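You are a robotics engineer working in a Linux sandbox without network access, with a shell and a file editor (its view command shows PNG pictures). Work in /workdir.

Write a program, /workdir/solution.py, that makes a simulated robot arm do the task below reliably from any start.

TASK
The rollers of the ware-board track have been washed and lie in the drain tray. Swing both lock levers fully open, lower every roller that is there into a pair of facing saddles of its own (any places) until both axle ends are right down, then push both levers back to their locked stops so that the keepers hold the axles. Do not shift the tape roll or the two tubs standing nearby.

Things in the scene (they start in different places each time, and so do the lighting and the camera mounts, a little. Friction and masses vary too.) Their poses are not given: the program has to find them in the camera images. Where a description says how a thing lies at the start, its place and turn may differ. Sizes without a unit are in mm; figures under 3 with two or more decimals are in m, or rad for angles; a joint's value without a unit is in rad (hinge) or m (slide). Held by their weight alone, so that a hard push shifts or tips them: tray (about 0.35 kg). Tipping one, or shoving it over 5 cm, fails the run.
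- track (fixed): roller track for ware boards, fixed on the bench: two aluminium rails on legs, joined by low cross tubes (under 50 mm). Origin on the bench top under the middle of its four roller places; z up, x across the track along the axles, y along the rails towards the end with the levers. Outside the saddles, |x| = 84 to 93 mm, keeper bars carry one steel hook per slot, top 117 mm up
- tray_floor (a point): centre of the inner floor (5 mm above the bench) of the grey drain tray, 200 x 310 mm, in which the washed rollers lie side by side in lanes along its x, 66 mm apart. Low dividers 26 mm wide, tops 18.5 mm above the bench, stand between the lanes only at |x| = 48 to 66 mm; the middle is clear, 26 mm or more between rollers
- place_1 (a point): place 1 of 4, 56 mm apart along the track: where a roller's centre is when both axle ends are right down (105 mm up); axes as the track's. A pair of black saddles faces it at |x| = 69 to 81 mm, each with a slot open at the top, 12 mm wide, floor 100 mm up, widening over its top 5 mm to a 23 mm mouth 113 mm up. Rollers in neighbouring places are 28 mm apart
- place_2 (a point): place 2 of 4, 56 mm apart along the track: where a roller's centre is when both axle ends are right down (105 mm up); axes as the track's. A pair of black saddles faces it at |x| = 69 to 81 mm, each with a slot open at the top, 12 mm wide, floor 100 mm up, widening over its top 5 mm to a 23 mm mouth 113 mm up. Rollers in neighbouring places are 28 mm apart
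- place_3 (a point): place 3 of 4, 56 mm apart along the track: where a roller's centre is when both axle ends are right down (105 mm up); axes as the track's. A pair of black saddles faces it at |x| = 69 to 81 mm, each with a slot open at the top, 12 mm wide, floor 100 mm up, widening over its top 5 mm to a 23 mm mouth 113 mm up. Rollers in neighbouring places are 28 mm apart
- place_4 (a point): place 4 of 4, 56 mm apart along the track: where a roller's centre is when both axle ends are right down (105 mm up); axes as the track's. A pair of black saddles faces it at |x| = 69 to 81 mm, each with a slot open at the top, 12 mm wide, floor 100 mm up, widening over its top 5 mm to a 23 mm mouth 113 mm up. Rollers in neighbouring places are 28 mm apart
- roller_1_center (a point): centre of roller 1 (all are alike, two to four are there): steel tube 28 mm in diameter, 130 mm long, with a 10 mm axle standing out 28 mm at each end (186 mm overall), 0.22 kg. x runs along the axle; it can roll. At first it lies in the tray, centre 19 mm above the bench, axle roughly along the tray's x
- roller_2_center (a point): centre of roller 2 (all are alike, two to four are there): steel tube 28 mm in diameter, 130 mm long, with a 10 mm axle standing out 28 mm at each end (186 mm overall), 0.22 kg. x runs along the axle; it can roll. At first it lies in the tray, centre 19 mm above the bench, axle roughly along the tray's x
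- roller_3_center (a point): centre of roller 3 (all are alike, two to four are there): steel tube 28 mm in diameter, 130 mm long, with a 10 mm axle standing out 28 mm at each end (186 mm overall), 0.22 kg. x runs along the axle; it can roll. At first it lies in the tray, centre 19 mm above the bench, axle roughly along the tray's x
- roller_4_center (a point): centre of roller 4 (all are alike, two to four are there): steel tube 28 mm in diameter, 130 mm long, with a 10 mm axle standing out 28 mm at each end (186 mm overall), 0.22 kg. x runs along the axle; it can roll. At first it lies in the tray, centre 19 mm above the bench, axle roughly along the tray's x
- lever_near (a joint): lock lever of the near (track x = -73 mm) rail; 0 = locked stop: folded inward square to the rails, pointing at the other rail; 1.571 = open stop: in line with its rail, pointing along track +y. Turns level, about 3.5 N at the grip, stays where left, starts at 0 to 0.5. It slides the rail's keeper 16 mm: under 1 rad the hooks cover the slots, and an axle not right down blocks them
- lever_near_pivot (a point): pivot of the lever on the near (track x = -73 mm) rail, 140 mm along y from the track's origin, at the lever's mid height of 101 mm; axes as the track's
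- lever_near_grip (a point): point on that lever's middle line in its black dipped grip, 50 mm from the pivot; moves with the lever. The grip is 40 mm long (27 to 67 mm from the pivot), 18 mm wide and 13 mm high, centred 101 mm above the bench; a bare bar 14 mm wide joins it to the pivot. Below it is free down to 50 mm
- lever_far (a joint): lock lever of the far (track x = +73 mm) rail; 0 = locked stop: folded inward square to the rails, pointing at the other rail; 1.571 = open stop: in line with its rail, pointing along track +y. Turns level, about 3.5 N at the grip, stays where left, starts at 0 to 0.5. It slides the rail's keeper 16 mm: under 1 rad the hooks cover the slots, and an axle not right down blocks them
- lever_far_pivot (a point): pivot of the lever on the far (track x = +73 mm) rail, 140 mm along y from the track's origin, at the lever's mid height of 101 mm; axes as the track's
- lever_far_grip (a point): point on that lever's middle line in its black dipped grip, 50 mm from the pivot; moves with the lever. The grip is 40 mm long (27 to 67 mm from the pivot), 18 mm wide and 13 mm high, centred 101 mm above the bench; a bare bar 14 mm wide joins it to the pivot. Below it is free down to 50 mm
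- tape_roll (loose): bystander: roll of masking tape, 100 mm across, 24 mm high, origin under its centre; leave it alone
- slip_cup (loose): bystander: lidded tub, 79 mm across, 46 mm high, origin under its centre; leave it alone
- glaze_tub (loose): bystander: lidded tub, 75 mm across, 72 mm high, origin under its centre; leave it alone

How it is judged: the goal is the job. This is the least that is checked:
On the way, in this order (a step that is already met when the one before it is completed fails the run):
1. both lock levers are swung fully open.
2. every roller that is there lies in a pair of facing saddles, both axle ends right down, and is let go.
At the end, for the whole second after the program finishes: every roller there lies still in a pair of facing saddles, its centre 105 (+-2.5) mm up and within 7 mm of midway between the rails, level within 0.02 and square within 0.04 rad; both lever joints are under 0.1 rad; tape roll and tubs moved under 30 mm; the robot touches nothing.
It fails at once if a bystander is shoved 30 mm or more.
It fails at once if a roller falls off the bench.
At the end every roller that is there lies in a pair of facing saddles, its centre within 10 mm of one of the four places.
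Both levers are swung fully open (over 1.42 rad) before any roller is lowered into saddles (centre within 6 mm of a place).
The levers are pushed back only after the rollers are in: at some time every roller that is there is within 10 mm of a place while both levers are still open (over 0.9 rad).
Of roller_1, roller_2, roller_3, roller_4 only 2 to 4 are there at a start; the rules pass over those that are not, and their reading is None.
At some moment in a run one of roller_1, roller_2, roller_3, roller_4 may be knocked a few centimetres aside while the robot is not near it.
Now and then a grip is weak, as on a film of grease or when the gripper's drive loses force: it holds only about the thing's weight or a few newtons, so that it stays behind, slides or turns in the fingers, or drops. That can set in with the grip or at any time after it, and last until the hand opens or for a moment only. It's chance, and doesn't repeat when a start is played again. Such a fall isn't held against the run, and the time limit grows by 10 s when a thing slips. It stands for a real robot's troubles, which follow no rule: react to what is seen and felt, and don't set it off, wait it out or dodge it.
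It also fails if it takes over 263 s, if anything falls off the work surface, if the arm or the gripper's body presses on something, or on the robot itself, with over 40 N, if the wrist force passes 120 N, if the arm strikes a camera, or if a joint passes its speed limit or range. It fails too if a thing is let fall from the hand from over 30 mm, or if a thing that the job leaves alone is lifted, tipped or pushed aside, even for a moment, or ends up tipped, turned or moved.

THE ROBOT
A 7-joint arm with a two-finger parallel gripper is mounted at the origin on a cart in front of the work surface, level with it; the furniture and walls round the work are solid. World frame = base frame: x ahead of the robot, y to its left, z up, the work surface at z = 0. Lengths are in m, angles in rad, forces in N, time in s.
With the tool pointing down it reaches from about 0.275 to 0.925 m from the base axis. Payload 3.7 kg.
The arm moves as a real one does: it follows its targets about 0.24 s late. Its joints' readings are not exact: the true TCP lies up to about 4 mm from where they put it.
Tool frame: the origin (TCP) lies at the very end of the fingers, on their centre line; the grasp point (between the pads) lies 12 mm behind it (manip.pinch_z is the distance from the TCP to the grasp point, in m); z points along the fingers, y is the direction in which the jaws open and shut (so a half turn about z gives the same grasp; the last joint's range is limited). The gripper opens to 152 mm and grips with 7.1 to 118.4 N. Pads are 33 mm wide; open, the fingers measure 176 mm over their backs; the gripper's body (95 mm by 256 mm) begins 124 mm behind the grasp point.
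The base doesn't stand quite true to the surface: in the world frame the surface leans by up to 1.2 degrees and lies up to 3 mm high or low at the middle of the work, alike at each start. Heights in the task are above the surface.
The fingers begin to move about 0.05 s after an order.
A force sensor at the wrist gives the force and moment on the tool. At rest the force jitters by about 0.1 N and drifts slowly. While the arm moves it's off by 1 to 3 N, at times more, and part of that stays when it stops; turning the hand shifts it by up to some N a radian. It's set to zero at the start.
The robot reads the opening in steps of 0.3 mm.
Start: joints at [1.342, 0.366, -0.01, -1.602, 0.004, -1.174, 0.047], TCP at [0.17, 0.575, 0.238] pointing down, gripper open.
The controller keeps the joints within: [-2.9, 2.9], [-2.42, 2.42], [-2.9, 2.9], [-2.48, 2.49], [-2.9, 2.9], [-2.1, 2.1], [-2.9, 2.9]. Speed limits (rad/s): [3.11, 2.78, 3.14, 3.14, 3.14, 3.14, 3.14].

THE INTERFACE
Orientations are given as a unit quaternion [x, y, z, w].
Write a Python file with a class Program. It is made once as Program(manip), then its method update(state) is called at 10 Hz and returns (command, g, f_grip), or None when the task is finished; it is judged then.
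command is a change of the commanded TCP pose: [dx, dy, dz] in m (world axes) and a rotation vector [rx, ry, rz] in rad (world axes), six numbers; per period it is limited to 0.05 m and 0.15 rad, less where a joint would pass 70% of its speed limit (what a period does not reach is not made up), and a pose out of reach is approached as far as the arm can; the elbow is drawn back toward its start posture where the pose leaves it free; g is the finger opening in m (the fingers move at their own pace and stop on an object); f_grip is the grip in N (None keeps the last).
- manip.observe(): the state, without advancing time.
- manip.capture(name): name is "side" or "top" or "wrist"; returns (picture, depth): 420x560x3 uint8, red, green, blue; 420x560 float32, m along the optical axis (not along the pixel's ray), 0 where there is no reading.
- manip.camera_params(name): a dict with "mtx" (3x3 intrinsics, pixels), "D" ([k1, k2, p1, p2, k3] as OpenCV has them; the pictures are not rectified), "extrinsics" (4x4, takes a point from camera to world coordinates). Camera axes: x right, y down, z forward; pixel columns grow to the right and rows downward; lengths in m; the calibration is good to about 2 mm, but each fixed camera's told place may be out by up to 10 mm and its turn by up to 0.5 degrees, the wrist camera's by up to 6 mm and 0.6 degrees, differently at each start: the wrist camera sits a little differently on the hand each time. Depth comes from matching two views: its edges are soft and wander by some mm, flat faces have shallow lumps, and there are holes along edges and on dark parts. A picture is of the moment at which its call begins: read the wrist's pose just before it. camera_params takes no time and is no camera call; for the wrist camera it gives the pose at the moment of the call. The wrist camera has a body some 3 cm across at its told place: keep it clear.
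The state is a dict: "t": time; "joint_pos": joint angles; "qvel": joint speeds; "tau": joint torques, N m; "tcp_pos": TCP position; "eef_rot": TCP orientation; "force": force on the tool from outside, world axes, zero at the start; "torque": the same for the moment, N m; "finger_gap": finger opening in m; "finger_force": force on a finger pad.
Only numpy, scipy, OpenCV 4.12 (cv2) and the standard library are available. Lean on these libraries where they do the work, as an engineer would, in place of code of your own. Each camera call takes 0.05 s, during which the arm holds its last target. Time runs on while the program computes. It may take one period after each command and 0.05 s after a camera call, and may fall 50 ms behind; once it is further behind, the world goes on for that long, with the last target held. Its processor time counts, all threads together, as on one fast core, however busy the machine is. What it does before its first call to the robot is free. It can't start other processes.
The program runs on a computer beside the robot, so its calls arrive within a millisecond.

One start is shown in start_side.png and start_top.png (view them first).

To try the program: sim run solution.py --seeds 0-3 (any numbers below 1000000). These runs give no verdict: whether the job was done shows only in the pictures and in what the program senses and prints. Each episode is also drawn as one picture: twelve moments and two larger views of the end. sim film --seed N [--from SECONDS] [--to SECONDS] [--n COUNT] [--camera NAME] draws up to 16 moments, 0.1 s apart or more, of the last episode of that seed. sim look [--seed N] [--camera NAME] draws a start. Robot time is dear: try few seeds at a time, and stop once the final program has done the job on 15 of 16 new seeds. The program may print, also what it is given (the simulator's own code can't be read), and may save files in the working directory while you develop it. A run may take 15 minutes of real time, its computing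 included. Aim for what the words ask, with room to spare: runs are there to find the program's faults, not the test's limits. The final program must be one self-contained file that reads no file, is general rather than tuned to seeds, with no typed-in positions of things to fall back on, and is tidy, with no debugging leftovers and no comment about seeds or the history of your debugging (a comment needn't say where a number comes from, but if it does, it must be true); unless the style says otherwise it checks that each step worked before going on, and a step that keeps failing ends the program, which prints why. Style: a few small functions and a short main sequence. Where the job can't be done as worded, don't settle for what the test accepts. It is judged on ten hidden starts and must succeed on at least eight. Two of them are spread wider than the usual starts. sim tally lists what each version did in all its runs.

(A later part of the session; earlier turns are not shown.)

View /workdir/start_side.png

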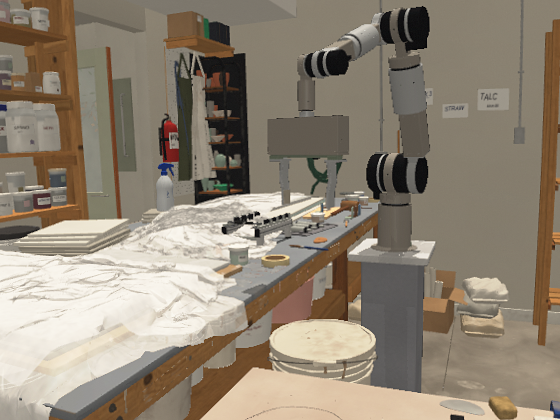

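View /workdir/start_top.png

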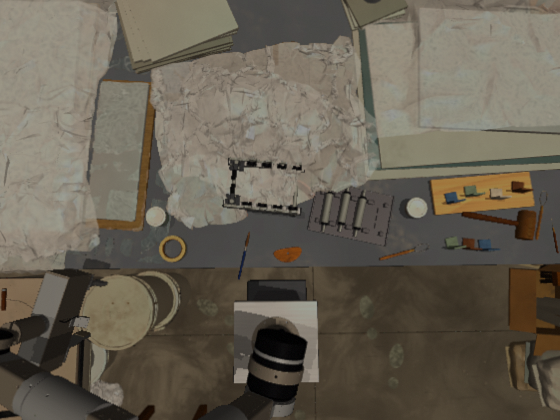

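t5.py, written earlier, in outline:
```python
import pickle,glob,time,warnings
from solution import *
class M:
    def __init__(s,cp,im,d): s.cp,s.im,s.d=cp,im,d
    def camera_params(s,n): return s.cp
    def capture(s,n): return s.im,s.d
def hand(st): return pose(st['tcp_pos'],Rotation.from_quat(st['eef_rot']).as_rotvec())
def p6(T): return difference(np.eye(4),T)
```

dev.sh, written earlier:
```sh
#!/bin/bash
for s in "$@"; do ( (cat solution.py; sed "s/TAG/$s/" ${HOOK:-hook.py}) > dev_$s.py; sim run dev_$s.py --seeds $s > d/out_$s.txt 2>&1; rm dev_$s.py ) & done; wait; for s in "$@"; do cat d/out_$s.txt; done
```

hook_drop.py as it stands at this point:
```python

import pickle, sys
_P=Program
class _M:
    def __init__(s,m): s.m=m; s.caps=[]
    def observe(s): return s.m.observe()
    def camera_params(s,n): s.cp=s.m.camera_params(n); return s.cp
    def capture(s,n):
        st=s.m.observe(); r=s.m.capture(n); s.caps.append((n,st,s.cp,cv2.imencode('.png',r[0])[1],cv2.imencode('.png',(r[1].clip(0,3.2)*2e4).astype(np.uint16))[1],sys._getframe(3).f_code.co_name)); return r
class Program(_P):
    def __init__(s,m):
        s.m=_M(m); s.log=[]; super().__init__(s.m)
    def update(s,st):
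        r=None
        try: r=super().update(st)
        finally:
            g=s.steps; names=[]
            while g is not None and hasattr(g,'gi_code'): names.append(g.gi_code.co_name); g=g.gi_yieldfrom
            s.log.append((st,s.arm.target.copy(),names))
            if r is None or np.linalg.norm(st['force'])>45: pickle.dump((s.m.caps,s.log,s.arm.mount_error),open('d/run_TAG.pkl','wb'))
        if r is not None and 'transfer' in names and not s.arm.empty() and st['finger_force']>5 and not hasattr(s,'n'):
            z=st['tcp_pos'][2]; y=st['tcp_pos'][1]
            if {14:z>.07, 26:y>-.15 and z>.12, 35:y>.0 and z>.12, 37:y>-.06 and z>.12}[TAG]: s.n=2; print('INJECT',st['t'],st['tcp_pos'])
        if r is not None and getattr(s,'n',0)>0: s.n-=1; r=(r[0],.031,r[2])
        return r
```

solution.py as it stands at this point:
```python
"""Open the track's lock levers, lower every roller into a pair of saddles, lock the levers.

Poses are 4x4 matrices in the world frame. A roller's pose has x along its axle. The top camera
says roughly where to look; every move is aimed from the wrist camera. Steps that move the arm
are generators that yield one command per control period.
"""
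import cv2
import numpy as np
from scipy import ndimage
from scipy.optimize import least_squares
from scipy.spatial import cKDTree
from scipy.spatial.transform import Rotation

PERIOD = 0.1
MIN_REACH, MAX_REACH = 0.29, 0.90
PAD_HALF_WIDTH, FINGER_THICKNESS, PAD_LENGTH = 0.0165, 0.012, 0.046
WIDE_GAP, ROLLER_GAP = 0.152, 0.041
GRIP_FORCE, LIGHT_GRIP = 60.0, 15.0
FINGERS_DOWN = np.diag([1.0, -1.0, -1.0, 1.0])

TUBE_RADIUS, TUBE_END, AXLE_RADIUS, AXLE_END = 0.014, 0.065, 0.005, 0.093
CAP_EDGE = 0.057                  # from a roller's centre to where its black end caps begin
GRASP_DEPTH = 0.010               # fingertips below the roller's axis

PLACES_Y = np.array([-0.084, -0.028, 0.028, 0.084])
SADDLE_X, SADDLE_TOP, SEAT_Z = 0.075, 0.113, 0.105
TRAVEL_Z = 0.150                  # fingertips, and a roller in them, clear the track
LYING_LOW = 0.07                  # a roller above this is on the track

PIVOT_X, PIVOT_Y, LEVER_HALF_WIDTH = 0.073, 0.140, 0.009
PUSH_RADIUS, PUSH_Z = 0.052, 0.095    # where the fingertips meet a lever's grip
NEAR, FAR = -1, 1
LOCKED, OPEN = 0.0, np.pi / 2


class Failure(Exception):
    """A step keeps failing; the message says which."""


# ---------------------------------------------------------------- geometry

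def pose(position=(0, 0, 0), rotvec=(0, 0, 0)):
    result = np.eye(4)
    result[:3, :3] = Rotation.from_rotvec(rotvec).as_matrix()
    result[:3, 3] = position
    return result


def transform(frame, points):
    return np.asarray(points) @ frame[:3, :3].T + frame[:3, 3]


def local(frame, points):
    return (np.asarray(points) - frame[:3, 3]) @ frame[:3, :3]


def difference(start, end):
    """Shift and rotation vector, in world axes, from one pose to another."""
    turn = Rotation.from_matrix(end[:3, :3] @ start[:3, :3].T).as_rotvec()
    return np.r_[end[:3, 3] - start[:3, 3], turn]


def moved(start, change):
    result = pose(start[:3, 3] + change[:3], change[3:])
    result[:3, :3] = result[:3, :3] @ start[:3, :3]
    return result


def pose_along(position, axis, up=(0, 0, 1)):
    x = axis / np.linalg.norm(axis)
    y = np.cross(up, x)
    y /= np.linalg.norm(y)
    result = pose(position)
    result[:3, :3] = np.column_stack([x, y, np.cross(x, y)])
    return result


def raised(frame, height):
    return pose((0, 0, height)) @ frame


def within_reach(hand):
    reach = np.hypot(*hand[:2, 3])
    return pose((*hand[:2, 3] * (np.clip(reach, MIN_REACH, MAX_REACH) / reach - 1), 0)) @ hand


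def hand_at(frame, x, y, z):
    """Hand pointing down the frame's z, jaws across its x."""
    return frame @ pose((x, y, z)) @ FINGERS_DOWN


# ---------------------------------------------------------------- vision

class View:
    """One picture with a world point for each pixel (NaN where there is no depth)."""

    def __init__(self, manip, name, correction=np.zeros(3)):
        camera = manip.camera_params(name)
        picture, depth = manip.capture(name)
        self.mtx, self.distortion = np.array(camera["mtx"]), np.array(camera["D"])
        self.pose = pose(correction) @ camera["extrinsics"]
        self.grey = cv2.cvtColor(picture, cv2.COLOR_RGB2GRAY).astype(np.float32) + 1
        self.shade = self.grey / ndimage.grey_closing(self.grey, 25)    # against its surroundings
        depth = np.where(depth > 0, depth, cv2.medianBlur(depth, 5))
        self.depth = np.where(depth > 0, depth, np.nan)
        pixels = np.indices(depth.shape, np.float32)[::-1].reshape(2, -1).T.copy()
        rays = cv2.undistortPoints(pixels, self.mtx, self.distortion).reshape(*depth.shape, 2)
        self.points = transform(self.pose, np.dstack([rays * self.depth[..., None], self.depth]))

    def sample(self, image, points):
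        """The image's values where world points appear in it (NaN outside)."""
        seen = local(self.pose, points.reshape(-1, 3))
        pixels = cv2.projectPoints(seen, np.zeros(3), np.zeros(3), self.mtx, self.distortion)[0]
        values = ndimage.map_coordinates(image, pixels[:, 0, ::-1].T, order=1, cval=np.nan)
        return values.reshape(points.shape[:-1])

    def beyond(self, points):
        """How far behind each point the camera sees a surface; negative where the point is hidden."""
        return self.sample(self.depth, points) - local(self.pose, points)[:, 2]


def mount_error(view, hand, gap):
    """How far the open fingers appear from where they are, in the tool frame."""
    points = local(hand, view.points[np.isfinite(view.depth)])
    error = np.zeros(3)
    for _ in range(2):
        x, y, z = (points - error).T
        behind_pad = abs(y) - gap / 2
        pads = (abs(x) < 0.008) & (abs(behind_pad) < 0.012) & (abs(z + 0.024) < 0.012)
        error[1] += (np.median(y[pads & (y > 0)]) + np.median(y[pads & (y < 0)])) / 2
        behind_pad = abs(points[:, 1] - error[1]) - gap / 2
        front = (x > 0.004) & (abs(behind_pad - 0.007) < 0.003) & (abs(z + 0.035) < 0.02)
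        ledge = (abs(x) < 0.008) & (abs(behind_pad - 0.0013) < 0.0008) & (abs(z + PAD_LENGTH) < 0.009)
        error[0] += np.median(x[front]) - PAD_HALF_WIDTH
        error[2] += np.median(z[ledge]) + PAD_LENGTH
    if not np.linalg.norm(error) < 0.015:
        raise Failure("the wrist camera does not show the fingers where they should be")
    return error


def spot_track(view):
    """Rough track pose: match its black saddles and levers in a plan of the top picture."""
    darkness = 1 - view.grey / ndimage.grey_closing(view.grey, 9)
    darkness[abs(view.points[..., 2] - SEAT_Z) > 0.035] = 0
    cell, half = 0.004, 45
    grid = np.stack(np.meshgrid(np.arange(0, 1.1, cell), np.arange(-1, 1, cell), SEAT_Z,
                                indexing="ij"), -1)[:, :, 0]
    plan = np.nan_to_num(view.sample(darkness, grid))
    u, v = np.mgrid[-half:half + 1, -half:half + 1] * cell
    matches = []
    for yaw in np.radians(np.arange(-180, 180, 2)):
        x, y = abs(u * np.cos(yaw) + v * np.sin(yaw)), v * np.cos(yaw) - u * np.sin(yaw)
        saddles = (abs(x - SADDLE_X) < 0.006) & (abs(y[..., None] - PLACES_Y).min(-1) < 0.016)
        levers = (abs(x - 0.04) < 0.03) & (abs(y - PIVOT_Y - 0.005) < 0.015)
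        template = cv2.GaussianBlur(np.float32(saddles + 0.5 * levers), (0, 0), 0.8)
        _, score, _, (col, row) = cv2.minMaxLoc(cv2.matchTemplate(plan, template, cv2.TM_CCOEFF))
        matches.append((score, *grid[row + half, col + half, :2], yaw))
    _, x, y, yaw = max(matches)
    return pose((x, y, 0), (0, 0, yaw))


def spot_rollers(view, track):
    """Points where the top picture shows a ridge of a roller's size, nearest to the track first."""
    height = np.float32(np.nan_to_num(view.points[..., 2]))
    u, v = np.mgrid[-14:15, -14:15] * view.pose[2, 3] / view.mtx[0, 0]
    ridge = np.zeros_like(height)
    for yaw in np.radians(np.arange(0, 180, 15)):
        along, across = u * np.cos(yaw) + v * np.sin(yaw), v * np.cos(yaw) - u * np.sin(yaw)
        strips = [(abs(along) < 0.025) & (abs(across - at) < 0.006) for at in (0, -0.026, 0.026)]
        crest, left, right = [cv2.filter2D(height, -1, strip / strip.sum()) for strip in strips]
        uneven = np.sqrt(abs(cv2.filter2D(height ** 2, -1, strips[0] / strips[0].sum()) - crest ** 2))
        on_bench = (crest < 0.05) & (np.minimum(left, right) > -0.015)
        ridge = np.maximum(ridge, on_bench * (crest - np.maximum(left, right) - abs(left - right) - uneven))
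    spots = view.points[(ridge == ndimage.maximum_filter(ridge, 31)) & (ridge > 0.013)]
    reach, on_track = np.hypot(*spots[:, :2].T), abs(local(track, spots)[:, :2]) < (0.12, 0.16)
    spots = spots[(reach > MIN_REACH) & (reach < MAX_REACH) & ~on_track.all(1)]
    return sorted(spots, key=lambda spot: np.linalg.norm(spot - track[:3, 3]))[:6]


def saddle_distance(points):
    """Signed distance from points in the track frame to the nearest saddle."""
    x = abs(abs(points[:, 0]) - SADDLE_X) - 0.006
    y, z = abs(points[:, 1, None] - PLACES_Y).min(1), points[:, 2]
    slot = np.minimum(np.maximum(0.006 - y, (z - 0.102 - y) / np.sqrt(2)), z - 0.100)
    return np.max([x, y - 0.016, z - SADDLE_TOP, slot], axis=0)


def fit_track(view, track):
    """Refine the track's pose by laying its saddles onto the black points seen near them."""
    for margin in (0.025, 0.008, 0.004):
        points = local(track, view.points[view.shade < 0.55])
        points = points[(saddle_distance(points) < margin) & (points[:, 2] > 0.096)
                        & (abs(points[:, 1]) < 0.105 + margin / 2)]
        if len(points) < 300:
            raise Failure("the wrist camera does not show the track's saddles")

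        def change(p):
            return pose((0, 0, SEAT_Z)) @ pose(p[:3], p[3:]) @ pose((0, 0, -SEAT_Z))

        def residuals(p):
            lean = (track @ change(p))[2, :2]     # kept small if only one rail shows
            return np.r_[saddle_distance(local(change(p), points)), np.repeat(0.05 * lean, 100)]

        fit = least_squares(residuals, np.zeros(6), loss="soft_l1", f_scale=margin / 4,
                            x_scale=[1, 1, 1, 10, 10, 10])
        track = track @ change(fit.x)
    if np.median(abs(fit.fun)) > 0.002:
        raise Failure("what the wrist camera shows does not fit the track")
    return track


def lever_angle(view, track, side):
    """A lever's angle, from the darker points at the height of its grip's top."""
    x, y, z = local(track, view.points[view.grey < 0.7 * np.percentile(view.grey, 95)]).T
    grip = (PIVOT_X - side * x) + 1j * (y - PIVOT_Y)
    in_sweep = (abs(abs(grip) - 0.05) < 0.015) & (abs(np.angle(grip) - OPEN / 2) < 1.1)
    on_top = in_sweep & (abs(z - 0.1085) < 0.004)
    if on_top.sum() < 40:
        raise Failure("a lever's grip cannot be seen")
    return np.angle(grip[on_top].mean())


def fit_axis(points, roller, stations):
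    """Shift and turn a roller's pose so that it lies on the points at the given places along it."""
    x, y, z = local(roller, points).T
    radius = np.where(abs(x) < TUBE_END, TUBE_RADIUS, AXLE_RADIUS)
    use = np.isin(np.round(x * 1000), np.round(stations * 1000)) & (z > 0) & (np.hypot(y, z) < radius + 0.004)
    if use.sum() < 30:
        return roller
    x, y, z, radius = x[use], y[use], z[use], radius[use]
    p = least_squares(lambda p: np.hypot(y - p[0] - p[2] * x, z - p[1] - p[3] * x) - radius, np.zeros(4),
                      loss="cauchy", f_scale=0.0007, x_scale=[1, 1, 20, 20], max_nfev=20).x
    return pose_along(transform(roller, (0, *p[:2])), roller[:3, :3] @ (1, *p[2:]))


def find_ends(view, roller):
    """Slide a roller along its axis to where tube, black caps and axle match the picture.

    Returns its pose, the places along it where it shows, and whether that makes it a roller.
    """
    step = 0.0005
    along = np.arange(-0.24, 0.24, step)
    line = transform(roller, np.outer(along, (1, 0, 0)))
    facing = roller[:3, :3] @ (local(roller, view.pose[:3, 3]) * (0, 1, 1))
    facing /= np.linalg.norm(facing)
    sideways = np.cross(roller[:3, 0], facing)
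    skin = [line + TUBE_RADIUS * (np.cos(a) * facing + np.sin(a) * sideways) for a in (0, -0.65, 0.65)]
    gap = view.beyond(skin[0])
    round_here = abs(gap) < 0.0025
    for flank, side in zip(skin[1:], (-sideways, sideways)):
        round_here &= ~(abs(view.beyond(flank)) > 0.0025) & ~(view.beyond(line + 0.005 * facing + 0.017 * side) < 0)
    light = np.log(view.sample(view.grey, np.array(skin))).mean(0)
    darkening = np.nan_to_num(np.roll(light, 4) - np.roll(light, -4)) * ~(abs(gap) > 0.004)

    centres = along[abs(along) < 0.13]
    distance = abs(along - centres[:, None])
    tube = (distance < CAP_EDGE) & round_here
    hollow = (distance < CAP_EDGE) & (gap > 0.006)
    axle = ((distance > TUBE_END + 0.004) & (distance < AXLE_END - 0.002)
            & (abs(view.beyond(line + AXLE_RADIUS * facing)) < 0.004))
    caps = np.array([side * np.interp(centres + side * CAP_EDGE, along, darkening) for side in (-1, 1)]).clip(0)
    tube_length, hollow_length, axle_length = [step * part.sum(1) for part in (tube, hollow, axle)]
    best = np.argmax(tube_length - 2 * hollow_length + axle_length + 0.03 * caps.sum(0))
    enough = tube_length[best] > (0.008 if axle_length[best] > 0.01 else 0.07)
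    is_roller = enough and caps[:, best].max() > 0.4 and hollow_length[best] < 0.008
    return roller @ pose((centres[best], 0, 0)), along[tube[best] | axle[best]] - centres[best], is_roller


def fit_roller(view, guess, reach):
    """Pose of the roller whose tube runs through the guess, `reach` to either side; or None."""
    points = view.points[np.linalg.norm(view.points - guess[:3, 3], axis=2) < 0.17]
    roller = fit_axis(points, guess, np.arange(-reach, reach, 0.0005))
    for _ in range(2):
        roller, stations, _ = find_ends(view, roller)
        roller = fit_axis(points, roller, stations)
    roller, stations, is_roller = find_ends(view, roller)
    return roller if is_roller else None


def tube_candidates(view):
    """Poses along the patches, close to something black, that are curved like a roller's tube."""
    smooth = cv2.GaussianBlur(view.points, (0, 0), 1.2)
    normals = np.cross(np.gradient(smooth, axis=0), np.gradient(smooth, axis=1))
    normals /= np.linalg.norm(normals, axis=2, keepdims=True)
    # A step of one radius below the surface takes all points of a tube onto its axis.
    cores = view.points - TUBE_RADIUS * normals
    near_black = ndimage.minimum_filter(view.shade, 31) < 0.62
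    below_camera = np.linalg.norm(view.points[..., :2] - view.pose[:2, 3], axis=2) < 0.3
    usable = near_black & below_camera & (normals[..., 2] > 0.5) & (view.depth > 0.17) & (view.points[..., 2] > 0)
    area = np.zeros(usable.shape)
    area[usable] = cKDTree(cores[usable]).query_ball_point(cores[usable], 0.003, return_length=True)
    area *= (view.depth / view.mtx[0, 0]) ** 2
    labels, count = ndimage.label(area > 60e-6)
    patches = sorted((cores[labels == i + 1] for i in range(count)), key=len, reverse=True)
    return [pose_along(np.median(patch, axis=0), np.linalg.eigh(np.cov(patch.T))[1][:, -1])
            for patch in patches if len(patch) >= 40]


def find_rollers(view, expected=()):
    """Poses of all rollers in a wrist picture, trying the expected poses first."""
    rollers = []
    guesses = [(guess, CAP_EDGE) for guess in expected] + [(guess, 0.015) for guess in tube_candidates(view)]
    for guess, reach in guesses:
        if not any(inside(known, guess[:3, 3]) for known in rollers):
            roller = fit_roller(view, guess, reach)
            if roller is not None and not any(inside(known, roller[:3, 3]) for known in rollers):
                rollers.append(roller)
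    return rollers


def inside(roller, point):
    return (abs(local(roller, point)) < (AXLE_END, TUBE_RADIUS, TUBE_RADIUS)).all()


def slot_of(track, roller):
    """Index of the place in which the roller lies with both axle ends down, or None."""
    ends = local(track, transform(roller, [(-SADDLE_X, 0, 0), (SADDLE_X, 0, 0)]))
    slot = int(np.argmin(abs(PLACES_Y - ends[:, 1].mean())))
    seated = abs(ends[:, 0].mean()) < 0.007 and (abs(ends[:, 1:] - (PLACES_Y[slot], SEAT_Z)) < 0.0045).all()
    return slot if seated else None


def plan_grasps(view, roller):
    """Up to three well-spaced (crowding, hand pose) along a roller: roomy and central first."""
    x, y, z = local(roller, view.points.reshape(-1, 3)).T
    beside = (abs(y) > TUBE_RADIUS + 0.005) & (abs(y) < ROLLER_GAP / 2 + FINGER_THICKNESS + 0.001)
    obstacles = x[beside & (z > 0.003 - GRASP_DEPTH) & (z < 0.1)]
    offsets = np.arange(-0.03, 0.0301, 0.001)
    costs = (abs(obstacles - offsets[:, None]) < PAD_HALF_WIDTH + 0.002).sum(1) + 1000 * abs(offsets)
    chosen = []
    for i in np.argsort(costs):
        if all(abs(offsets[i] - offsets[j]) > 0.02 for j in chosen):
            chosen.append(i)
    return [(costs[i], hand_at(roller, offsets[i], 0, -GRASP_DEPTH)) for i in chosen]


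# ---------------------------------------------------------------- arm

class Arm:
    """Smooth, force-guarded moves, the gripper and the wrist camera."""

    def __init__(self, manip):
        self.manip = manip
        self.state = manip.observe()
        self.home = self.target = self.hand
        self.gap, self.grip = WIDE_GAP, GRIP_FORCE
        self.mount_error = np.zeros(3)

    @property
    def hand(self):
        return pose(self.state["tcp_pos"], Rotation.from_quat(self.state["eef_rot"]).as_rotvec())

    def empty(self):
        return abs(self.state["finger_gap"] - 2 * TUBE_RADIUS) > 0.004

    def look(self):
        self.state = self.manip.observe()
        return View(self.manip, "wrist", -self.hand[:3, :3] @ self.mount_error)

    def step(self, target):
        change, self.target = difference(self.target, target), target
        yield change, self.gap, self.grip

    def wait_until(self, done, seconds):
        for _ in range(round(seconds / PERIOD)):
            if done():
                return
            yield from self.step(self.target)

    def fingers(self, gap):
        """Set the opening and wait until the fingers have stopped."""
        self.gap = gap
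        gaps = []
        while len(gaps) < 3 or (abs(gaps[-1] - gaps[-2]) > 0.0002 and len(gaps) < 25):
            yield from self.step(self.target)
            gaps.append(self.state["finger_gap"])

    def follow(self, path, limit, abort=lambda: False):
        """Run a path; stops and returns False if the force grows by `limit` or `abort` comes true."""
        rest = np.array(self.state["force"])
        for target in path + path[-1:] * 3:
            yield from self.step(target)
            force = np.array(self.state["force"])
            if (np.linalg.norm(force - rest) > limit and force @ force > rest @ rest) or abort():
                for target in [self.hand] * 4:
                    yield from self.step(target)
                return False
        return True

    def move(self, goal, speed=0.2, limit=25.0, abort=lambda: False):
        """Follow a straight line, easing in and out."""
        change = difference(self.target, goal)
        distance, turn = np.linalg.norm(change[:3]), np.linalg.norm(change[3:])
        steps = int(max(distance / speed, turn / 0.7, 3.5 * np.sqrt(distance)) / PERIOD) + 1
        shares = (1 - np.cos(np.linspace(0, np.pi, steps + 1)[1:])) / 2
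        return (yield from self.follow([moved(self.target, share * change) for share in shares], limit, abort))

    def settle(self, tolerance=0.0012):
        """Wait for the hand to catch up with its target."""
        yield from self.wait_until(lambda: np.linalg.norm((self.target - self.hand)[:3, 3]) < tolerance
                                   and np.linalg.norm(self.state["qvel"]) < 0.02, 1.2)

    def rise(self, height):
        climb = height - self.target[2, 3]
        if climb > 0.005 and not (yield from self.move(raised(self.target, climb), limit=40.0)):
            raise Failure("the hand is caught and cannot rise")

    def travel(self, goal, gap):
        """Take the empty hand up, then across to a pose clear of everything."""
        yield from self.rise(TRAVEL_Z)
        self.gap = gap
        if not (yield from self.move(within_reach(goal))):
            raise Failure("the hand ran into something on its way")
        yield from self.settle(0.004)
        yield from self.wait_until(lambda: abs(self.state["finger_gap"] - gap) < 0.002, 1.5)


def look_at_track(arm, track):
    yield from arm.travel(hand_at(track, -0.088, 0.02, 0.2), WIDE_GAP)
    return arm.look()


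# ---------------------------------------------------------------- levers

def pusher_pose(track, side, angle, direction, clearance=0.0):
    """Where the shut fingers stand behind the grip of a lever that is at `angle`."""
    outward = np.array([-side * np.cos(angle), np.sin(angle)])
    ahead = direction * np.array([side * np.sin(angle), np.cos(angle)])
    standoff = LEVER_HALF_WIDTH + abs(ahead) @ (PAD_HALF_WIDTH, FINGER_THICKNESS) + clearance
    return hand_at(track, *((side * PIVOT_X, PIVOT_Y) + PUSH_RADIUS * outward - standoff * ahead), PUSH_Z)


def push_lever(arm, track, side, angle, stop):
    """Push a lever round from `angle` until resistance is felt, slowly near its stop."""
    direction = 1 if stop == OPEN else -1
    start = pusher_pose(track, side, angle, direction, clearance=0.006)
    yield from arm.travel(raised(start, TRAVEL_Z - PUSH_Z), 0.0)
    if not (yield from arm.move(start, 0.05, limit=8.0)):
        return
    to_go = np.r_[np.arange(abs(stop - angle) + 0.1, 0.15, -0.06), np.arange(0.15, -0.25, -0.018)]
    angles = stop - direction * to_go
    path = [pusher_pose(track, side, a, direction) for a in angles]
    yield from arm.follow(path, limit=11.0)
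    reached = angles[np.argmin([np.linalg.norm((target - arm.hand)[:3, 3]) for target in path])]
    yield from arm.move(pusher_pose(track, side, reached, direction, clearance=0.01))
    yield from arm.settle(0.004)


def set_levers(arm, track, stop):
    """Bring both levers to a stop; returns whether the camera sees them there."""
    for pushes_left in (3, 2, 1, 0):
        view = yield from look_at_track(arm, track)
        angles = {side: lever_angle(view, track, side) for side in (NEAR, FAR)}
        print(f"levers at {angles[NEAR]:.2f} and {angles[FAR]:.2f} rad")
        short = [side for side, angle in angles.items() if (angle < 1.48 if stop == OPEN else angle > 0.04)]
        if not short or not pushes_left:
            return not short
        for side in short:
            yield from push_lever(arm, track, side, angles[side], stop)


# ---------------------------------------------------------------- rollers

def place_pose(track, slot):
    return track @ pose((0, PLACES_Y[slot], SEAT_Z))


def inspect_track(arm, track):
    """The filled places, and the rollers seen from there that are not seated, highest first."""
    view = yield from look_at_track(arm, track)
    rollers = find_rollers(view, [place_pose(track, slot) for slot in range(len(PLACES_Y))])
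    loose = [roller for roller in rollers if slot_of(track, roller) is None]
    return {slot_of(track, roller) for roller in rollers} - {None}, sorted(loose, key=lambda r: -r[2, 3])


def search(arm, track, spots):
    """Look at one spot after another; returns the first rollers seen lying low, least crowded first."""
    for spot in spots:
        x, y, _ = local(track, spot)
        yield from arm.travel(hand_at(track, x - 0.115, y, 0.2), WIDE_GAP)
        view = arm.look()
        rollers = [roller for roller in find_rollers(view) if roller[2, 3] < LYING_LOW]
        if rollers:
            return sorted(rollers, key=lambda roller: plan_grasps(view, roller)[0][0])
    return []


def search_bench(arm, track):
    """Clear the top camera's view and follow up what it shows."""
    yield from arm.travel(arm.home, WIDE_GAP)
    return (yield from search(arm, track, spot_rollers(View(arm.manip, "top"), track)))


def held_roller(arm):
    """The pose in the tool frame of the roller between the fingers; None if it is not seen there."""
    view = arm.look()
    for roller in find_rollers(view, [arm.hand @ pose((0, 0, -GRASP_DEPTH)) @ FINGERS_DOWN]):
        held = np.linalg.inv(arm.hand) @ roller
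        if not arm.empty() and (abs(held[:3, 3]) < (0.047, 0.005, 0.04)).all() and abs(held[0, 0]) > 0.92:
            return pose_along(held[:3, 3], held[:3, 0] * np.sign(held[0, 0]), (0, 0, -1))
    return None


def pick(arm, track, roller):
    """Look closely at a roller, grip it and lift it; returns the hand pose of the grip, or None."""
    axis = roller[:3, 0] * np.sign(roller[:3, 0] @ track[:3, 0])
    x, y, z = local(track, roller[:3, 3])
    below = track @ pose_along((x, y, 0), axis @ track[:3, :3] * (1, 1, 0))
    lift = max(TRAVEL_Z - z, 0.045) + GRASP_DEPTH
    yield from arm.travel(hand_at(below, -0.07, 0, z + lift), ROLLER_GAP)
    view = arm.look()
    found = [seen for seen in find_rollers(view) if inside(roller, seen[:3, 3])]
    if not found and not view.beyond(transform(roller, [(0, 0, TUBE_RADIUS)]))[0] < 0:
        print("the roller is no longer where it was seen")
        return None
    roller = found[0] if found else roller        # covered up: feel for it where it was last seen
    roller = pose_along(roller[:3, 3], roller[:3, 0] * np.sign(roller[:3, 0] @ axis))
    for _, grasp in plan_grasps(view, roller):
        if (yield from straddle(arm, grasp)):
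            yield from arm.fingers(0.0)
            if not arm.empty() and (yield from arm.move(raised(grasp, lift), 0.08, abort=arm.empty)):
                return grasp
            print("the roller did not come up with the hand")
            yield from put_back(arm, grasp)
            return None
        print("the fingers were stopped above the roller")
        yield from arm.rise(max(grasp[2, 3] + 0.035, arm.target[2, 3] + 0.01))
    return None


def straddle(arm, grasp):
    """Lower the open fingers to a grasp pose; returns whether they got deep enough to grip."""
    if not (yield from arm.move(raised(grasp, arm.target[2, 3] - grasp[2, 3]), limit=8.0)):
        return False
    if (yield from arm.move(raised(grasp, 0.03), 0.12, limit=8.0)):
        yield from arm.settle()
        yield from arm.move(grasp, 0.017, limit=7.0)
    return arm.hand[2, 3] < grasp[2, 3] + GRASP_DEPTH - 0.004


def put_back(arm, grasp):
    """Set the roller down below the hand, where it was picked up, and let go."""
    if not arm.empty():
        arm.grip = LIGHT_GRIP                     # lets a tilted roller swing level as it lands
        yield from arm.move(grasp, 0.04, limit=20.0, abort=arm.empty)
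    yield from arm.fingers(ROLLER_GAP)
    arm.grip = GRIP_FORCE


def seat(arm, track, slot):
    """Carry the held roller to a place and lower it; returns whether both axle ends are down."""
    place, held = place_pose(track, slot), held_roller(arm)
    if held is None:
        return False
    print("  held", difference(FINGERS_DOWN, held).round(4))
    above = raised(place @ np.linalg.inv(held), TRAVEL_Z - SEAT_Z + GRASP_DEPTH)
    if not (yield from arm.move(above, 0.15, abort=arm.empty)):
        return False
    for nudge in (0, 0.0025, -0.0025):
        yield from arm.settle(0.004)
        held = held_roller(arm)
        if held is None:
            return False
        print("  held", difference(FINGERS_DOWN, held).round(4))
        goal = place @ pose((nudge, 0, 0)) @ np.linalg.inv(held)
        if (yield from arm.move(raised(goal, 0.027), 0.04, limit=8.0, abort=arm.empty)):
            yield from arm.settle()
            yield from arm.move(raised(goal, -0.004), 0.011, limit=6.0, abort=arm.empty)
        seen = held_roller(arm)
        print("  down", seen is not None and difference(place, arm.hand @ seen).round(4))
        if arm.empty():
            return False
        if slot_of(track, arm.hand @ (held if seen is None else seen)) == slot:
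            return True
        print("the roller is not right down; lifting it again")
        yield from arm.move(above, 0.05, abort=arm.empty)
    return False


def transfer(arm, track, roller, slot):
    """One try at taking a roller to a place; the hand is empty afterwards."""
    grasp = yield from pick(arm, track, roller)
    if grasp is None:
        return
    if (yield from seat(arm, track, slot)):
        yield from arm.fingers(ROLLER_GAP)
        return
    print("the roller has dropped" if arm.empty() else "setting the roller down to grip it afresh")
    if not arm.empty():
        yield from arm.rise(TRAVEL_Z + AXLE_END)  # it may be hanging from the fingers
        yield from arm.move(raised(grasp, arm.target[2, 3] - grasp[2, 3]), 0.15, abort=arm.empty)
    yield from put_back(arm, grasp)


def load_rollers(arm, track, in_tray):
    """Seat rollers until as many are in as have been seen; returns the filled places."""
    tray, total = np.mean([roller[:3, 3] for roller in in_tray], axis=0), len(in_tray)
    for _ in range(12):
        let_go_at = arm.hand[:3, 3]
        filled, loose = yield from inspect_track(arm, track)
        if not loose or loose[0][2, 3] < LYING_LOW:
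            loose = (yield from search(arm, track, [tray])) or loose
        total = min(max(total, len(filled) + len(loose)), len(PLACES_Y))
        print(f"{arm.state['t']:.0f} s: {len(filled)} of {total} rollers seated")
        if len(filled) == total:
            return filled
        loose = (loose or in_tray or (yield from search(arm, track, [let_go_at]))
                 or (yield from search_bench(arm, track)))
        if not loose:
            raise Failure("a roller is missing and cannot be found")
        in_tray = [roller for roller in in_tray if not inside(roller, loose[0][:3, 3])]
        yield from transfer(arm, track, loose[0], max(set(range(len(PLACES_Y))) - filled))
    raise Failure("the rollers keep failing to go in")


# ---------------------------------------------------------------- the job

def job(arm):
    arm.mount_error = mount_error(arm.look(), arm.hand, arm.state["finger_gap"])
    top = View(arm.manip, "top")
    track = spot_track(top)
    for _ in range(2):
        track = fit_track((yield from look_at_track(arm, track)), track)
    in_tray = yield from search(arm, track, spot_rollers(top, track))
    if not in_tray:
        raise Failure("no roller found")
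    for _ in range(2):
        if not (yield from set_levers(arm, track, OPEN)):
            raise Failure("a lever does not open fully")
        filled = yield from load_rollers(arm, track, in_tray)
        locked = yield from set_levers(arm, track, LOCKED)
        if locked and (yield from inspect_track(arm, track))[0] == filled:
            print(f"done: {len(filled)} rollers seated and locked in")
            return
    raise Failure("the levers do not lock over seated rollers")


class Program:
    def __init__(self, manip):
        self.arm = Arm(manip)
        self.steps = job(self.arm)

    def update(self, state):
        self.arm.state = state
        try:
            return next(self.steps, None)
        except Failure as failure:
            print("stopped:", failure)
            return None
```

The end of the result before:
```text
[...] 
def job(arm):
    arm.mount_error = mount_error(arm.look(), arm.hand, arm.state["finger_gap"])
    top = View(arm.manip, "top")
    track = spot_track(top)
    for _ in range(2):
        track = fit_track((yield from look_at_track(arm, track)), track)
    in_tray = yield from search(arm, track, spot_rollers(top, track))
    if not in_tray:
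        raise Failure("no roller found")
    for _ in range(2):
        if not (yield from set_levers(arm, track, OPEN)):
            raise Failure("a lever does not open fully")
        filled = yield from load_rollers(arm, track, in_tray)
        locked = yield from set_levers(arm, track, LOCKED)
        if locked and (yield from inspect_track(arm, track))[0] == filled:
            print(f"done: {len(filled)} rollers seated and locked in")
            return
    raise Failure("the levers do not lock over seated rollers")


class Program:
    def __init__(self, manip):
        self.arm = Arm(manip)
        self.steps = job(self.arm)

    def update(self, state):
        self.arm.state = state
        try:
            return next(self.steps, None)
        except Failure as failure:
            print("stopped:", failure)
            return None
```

```bash
cd /workdir; python3 - <<'E'
s=open('solution.py').read()
def rep(a,b):
    global s
    assert a in s,a
    s=s.replace(a,b)
rep("GRASP_DEPTH = 0.010 ","GRASP_DEPTH = 0.012 ")
rep("(z > 0.003 - GRASP_DEPTH)","(z > 0.005 - GRASP_DEPTH)")
rep('''    def look(self):''','''    def grip_weak(self):
        return self.empty() or self.state["finger_force"] < self.grip / 2

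    def look(self):''')
rep('''        return (yield from self.follow([moved(self.target, share * change) for share in shares], limit, abort))
''','''        path = [within_reach(moved(self.target, share * change)) for share in shares]
        return (yield from self.follow(path, limit, abort))
''')
rep("self.move(within_reach(goal))","self.move(goal)")
a=s.index("def spot_rollers"); b=s.index("def saddle_distance")
blk=s[a:b]
blk=blk.replace("nearest to the track first.","clear and near ones first.")
blk=blk[:blk.index("    spots = view.points[")]+'''    peaks = (ridge == ndimage.maximum_filter(ridge, 31)) & (ridge > 0.013)
    spots = [(np.linalg.norm(spot - track[:3, 3]) - 30 * rise, spot)
             for spot, rise in zip(view.points[peaks], ridge[peaks])
             if MIN_REACH < np.hypot(*spot[:2]) < MAX_REACH and not over_track(track, spot)]
    return [spot for _, spot in sorted(spots, key=lambda item: item[0])[:5]]


def over_track(track, point):
    x, y, _ = local(track, point)
    return abs(x) < 0.11 and -0.13 < y < 0.17


'''
s=s[:a]+blk+s[b:]
a=s.index("def pick("); b=s.index("# ---------------------------------------------------------------- the job")
s=s[:a]+'''def straddle(arm, view, grasp):
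    """Lower the open fingers to a grasp pose; returns whether they got deep enough to grip."""
    x, y, z = local(grasp, view.points.reshape(-1, 3)).T
    heights = -z[(abs(x) < 0.02) & (abs(y) < 0.045) & (z > -0.125)]
    slow_from = max(0.03, np.percentile(np.append(heights, 0), 99) + 0.005)
    if not (yield from arm.move(raised(grasp, arm.target[2, 3] - grasp[2, 3]), limit=8.0)):
        return False
    if (yield from arm.move(raised(grasp, slow_from), 0.12, limit=8.0)):
        yield from arm.settle()
        yield from arm.move(grasp, 0.017, limit=7.0)
    return arm.hand[2, 3] < grasp[2, 3] + GRASP_DEPTH / 2


def take_hold(arm, track, roller):
    """Look closely at a roller and close the fingers on it; returns the hand pose, or None."""
    axis = roller[:3, 0] * np.sign(roller[:3, 0] @ track[:3, 0])
    x, y, z = local(track, roller[:3, 3])
    below = track @ pose_along((x, y, 0), axis @ track[:3, :3] * (1, 1, 0))
    yield from arm.travel(hand_at(below, -0.07, 0, max(TRAVEL_Z + 0.01, z + 0.06)), ROLLER_GAP)
    view = arm.look()
    found = [seen for seen in find_rollers(view) if inside(roller, seen[:3, 3])]
    if not found and not view.beyond(transform(roller, [(0, 0, TUBE_RADIUS)]))[0] < 0:
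        print("the roller is no longer where it was seen")
        return None
    roller = found[0] if found else roller        # covered up: feel for it where it was last seen
    roller = pose_along(roller[:3, 3], roller[:3, 0] * np.sign(roller[:3, 0] @ axis))
    for _, grasp in plan_grasps(view, roller):
        if (yield from straddle(arm, view, grasp)):
            yield from arm.fingers(0.0)
            return grasp
        print("the fingers were stopped above the roller")
        yield from arm.rise(max(grasp[2, 3] + 0.035, arm.target[2, 3] + 0.015))
    return None


def lift(arm, grasp):
    """Lift the roller clear; returns its pose in the tool frame if it is well held, else None."""
    for height, speed in ((0.02, 0.022), (max(TRAVEL_Z - grasp[2, 3], 0.05), 0.09)):
        if not (yield from arm.move(raised(grasp, height), speed, abort=arm.grip_weak)):
            return None
    held = held_roller(arm)
    return held if held is not None and held[2, 3] < -GRASP_DEPTH / 3 else None


def carry(arm, track, slot, held):
    """Line the roller up at the track's end and go along it, so that the rails would catch it."""
    for stage in sorted({0, slot}):
        above = raised(place_pose(track, stage) @ np.linalg.inv(held), CARRY_HEIGHT)
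        if not (yield from arm.move(above, 0.15, abort=arm.empty)):
            return False
    return True


def seat(arm, track, slot):
    """Lower the held roller into the place below; returns whether both axle ends are down."""
    for nudge in (0, 0.0025, -0.0025):
        yield from arm.settle(0.004)
        held = held_roller(arm)
        if held is None:
            return False
        goal = place_pose(track, slot) @ pose((nudge, 0, 0)) @ np.linalg.inv(held)
        if (yield from arm.move(raised(goal, 0.027), 0.04, limit=8.0, abort=arm.empty)):
            yield from arm.settle()
            yield from arm.move(raised(goal, -0.004), 0.011, limit=6.0, abort=arm.empty)
        seen = held_roller(arm)
        if arm.empty():
            return False
        if slot_of(track, arm.hand @ (held if seen is None else seen)) == slot:
            return True
        print("the roller is not right down; lifting it again")
        yield from arm.move(raised(goal, CARRY_HEIGHT), 0.05, abort=arm.empty)
    return False


def put_back(arm, grasp):
    """Set the roller down where it was picked up."""
    if np.linalg.norm((arm.target - grasp)[:2, 3]) > 0.02:
        yield from arm.rise(TRAVEL_Z + AXLE_END)  # it may be hanging from the fingers
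        yield from arm.move(raised(grasp, arm.target[2, 3] - grasp[2, 3]), 0.15, abort=arm.empty)
    if not arm.empty():
        arm.grip = LIGHT_GRIP                     # lets a tilted roller swing level as it lands
        yield from arm.move(grasp, 0.04, limit=20.0, abort=arm.empty)


def transfer(arm, track, roller, slot):
    """One try at taking a roller to a place; the hand is empty afterwards."""
    arm.grip = GRIP_FORCE
    grasp = yield from take_hold(arm, track, roller)
    if grasp is None:
        return
    held = yield from lift(arm, grasp)
    if held is None or not (yield from carry(arm, track, slot, held)) or not (yield from seat(arm, track, slot)):
        if arm.empty():
            print("the roller has slipped out of the hand")
        else:
            print("the roller is badly held; setting it down to grip it afresh")
            yield from put_back(arm, grasp)
    yield from arm.fingers(ROLLER_GAP)


def load_rollers(arm, track, in_tray):
    """Seat rollers until as many are in as have been seen; returns the filled places."""
    tray, total = np.mean([roller[:3, 3] for roller in in_tray], axis=0), len(in_tray)
    for _ in range(10):
        filled, loose = yield from inspect_track(arm, track)
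        if not loose or loose[0][2, 3] < LYING_LOW:
            loose = (yield from search(arm, track, [tray])) or loose
        total = min(max(total, len(filled) + len(loose)), len(PLACES_Y))
        print(f"{len(filled)} of {total} rollers seated")
        if len(filled) == total:
            return filled
        loose = loose or in_tray or (yield from search_bench(arm, track))
        if not loose:
            raise Failure("a roller is missing and cannot be found")
        if loose[0][2, 3] < LYING_LOW and over_track(track, loose[0][:3, 3]):
            raise Failure("a roller has fallen under the track, where it cannot be lifted out")
        in_tray = [roller for roller in in_tray if not inside(roller, loose[0][:3, 3])]
        yield from transfer(arm, track, loose[0], max(set(range(len(PLACES_Y))) - filled))
    raise Failure("the rollers keep failing to go in")


'''+s[b:]
rep("LYING_LOW = 0.07 ","CARRY_HEIGHT = 0.052              # a carried roller's centre above its seat\nLYING_LOW = 0.07 ")
rep("# fingertips, and a roller in them, clear the track","# the fingertips clear everything on the bench")
rep("abs(x) < 0.11 and -0.13 < y < 0.17","abs(x) < 0.11 and -0.115 < y < 0.17")
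open('solution.py','w').write(s)
h=open('hook_drop.py').read()
h=h.replace("{14:z>.07, 26:y>-.15 and z>.12, 35:y>.0 and z>.12, 37:y>-.06 and z>.12}","{35:y>.0 and z>.12, 30:y>.1 and z>.12, 18:'seat' in names and z<.135}")
open('hook_drop.py','w').write(h)
E
cat > t7.py <<'E'
from t5 import *
for f in sorted(glob.glob('d/top_*')):
    v=View(M(*pickle.load(open(f,'rb'))),'top'); tr=spot_track(v); print(f,np.array(spot_rollers(v,tr))[:,:2].round(2).tolist())
E
python3 t7.py; HOOK=hook_drop.py ./dev.sh 35 30 18
```

```text
d/top_0.pkl [[0.49, -0.09], [0.55, -0.28], [0.35, 0.31], [0.35, 0.39], [0.34, -0.76]]
d/top_106.pkl [[0.48, -0.23], [0.41, -0.36], [0.35, 0.42], [0.34, 0.34], [0.52, -0.71]]
d/top_11.pkl [[0.47, -0.23], [0.4, -0.34], [0.37, 0.28], [0.39, 0.35], [0.34, -0.71]]
d/top_14.pkl [[0.44, -0.17], [0.49, -0.37], [0.31, 0.27], [0.35, -0.69], [0.53, -0.69]]
d/top_142.pkl [[0.47, -0.09], [0.46, -0.16], [0.47, -0.23], [0.46, -0.3], [0.32, 0.33]]
d/top_15.pkl [[0.53, -0.2], [0.35, 0.31], [0.35, 0.39], [0.35, -0.69], [0.52, -0.69]]
d/top_151.pkl [[0.37, 0.35], [0.48, -0.37], [0.43, -0.43], [0.35, -0.69], [0.52, -0.69]]
d/top_170.pkl [[0.5, -0.27], [0.52, -0.14], [0.33, 0.39], [0.35, -0.69], [0.52, -0.69]]
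d/top_18.pkl [[0.52, -0.18], [0.51, -0.11], [0.39, 0.35], [0.53, -0.7]]
d/top_190.pkl [[0.55, -0.21], [0.33, 0.39], [0.34, 0.32], [0.57, -0.27], [0.53, -0.69]]
d/top_20.pkl [[0.49, -0.21], [0.49, -0.35], [0.36, 0.24], [0.49, -0.42], [0.35, -0.71]]
d/top_21.pkl [[0.46, -0.18], [0.46, -0.24], [0.48, -0.31], [0.37, 0.3], [0.53, -0.69]]
d/top_22.pkl [[0.46, -0.09], [0.53, -0.21], [0.35, 0.32], [0.34, -0.7], [0.34, -0.77]]
d/top_23.pkl [[0.4, -0.31], [0.45, -0.43], [0.33, 0.39], [0.52, -0.71], [0.35, -0.7]]
d/top_25.pkl [[0.45, -0.25], [0.46, -0.38], [0.41, 0.36], [0.34, -0.78]]
d/top_27.pkl [[0.5, -0.21], [0.47, -0.4], [0.4, 0.33], [0.33, 0.35], [0.35, -0.75]]
d/top_31.pkl [[0.41, -0.28], [0.45, -0.41], [0.39, 0.32], [0.36, -0.69], [0.53, -0.7]]
d/top_36.pkl [[0.45, -0.21], [0.37, 0.32], [0.45, -0.37], [0.34, -0.75]]
d/top_8.pkl [[0.5, -0.18], [0.36, 0.34], [0.44, -0.37], [0.34, -0.75], [0.52, -0.7]]
seed 35: ran (142.44 s, 7.79 s of it while the program computed)
  peaks (forces smoothed over 0.04 s; joint_speed as a share of its limit): {'wrist_N': 21.0, 'joint_speed': 0.22}
  printed:
    levers at 0.47 and 0.46 rad
    levers at 1.57 and 1.55 rad
    0 of 2 rollers seated
    the roller is badly held; setting it down to grip it afresh
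    0 of 2 rollers seated
    INJECT 76.7167 [0.52684766 0.00300808 0.1495836 ]
    the roller has slipped out of the hand
    1 of 2 rollers seated
    2 of 2 rollers seated
    levers at 1.56 and 1.54 rad
    levers at -0.03 and -0.01 rad
    done: 2 rollers seated and locked in
seed 35 drawn, picture: /workdir/pics/film_43_35.png
1 run
seed 30: ran (141.7 s, 8.95 s of it while the program computed)
  peaks (forces smoothed over 0.04 s; joint_speed as a share of its limit): {'wrist_N': 16.98, 'joint_speed': 0.2}
  printed:
    levers at 0.43 and 0.09 rad
    levers at 1.55 and 1.54 rad
    0 of 2 rollers seated
    INJECT 55.4667 [0.57534974 0.10380582 0.15329372]
    the roller has slipped out of the hand
    0 of 2 rollers seated
    1 of 2 rollers seated
    2 of 2 rollers seated
    levers at 1.56 and 1.54 rad
    levers at -0.04 and -0.03 rad
    done: 2 rollers seated and locked in
seed 30 drawn, picture: /workdir/pics/film_41_30.png
1 run
seed 18: ran (124.75 s, 6.75 s of it while the program computed)
  peaks (forces smoothed over 0.04 s; joint_speed as a share of its limit): {'wrist_N': 15.42, 'joint_speed': 0.2}
  printed:
    levers at 0.15 and 0.24 rad
    levers at 1.55 and 1.53 rad
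    0 of 2 rollers seated
    INJECT 58.525 [0.50541312 0.19529854 0.13277674]
    the roller has slipped out of the hand
    1 of 2 rollers seated
    2 of 2 rollers seated
    levers at 1.55 and 1.53 rad
    levers at -0.03 and -0.04 rad
    done: 2 rollers seated and locked in
seed 18 drawn, picture: /workdir/pics/film_42_18.png
1 run
```

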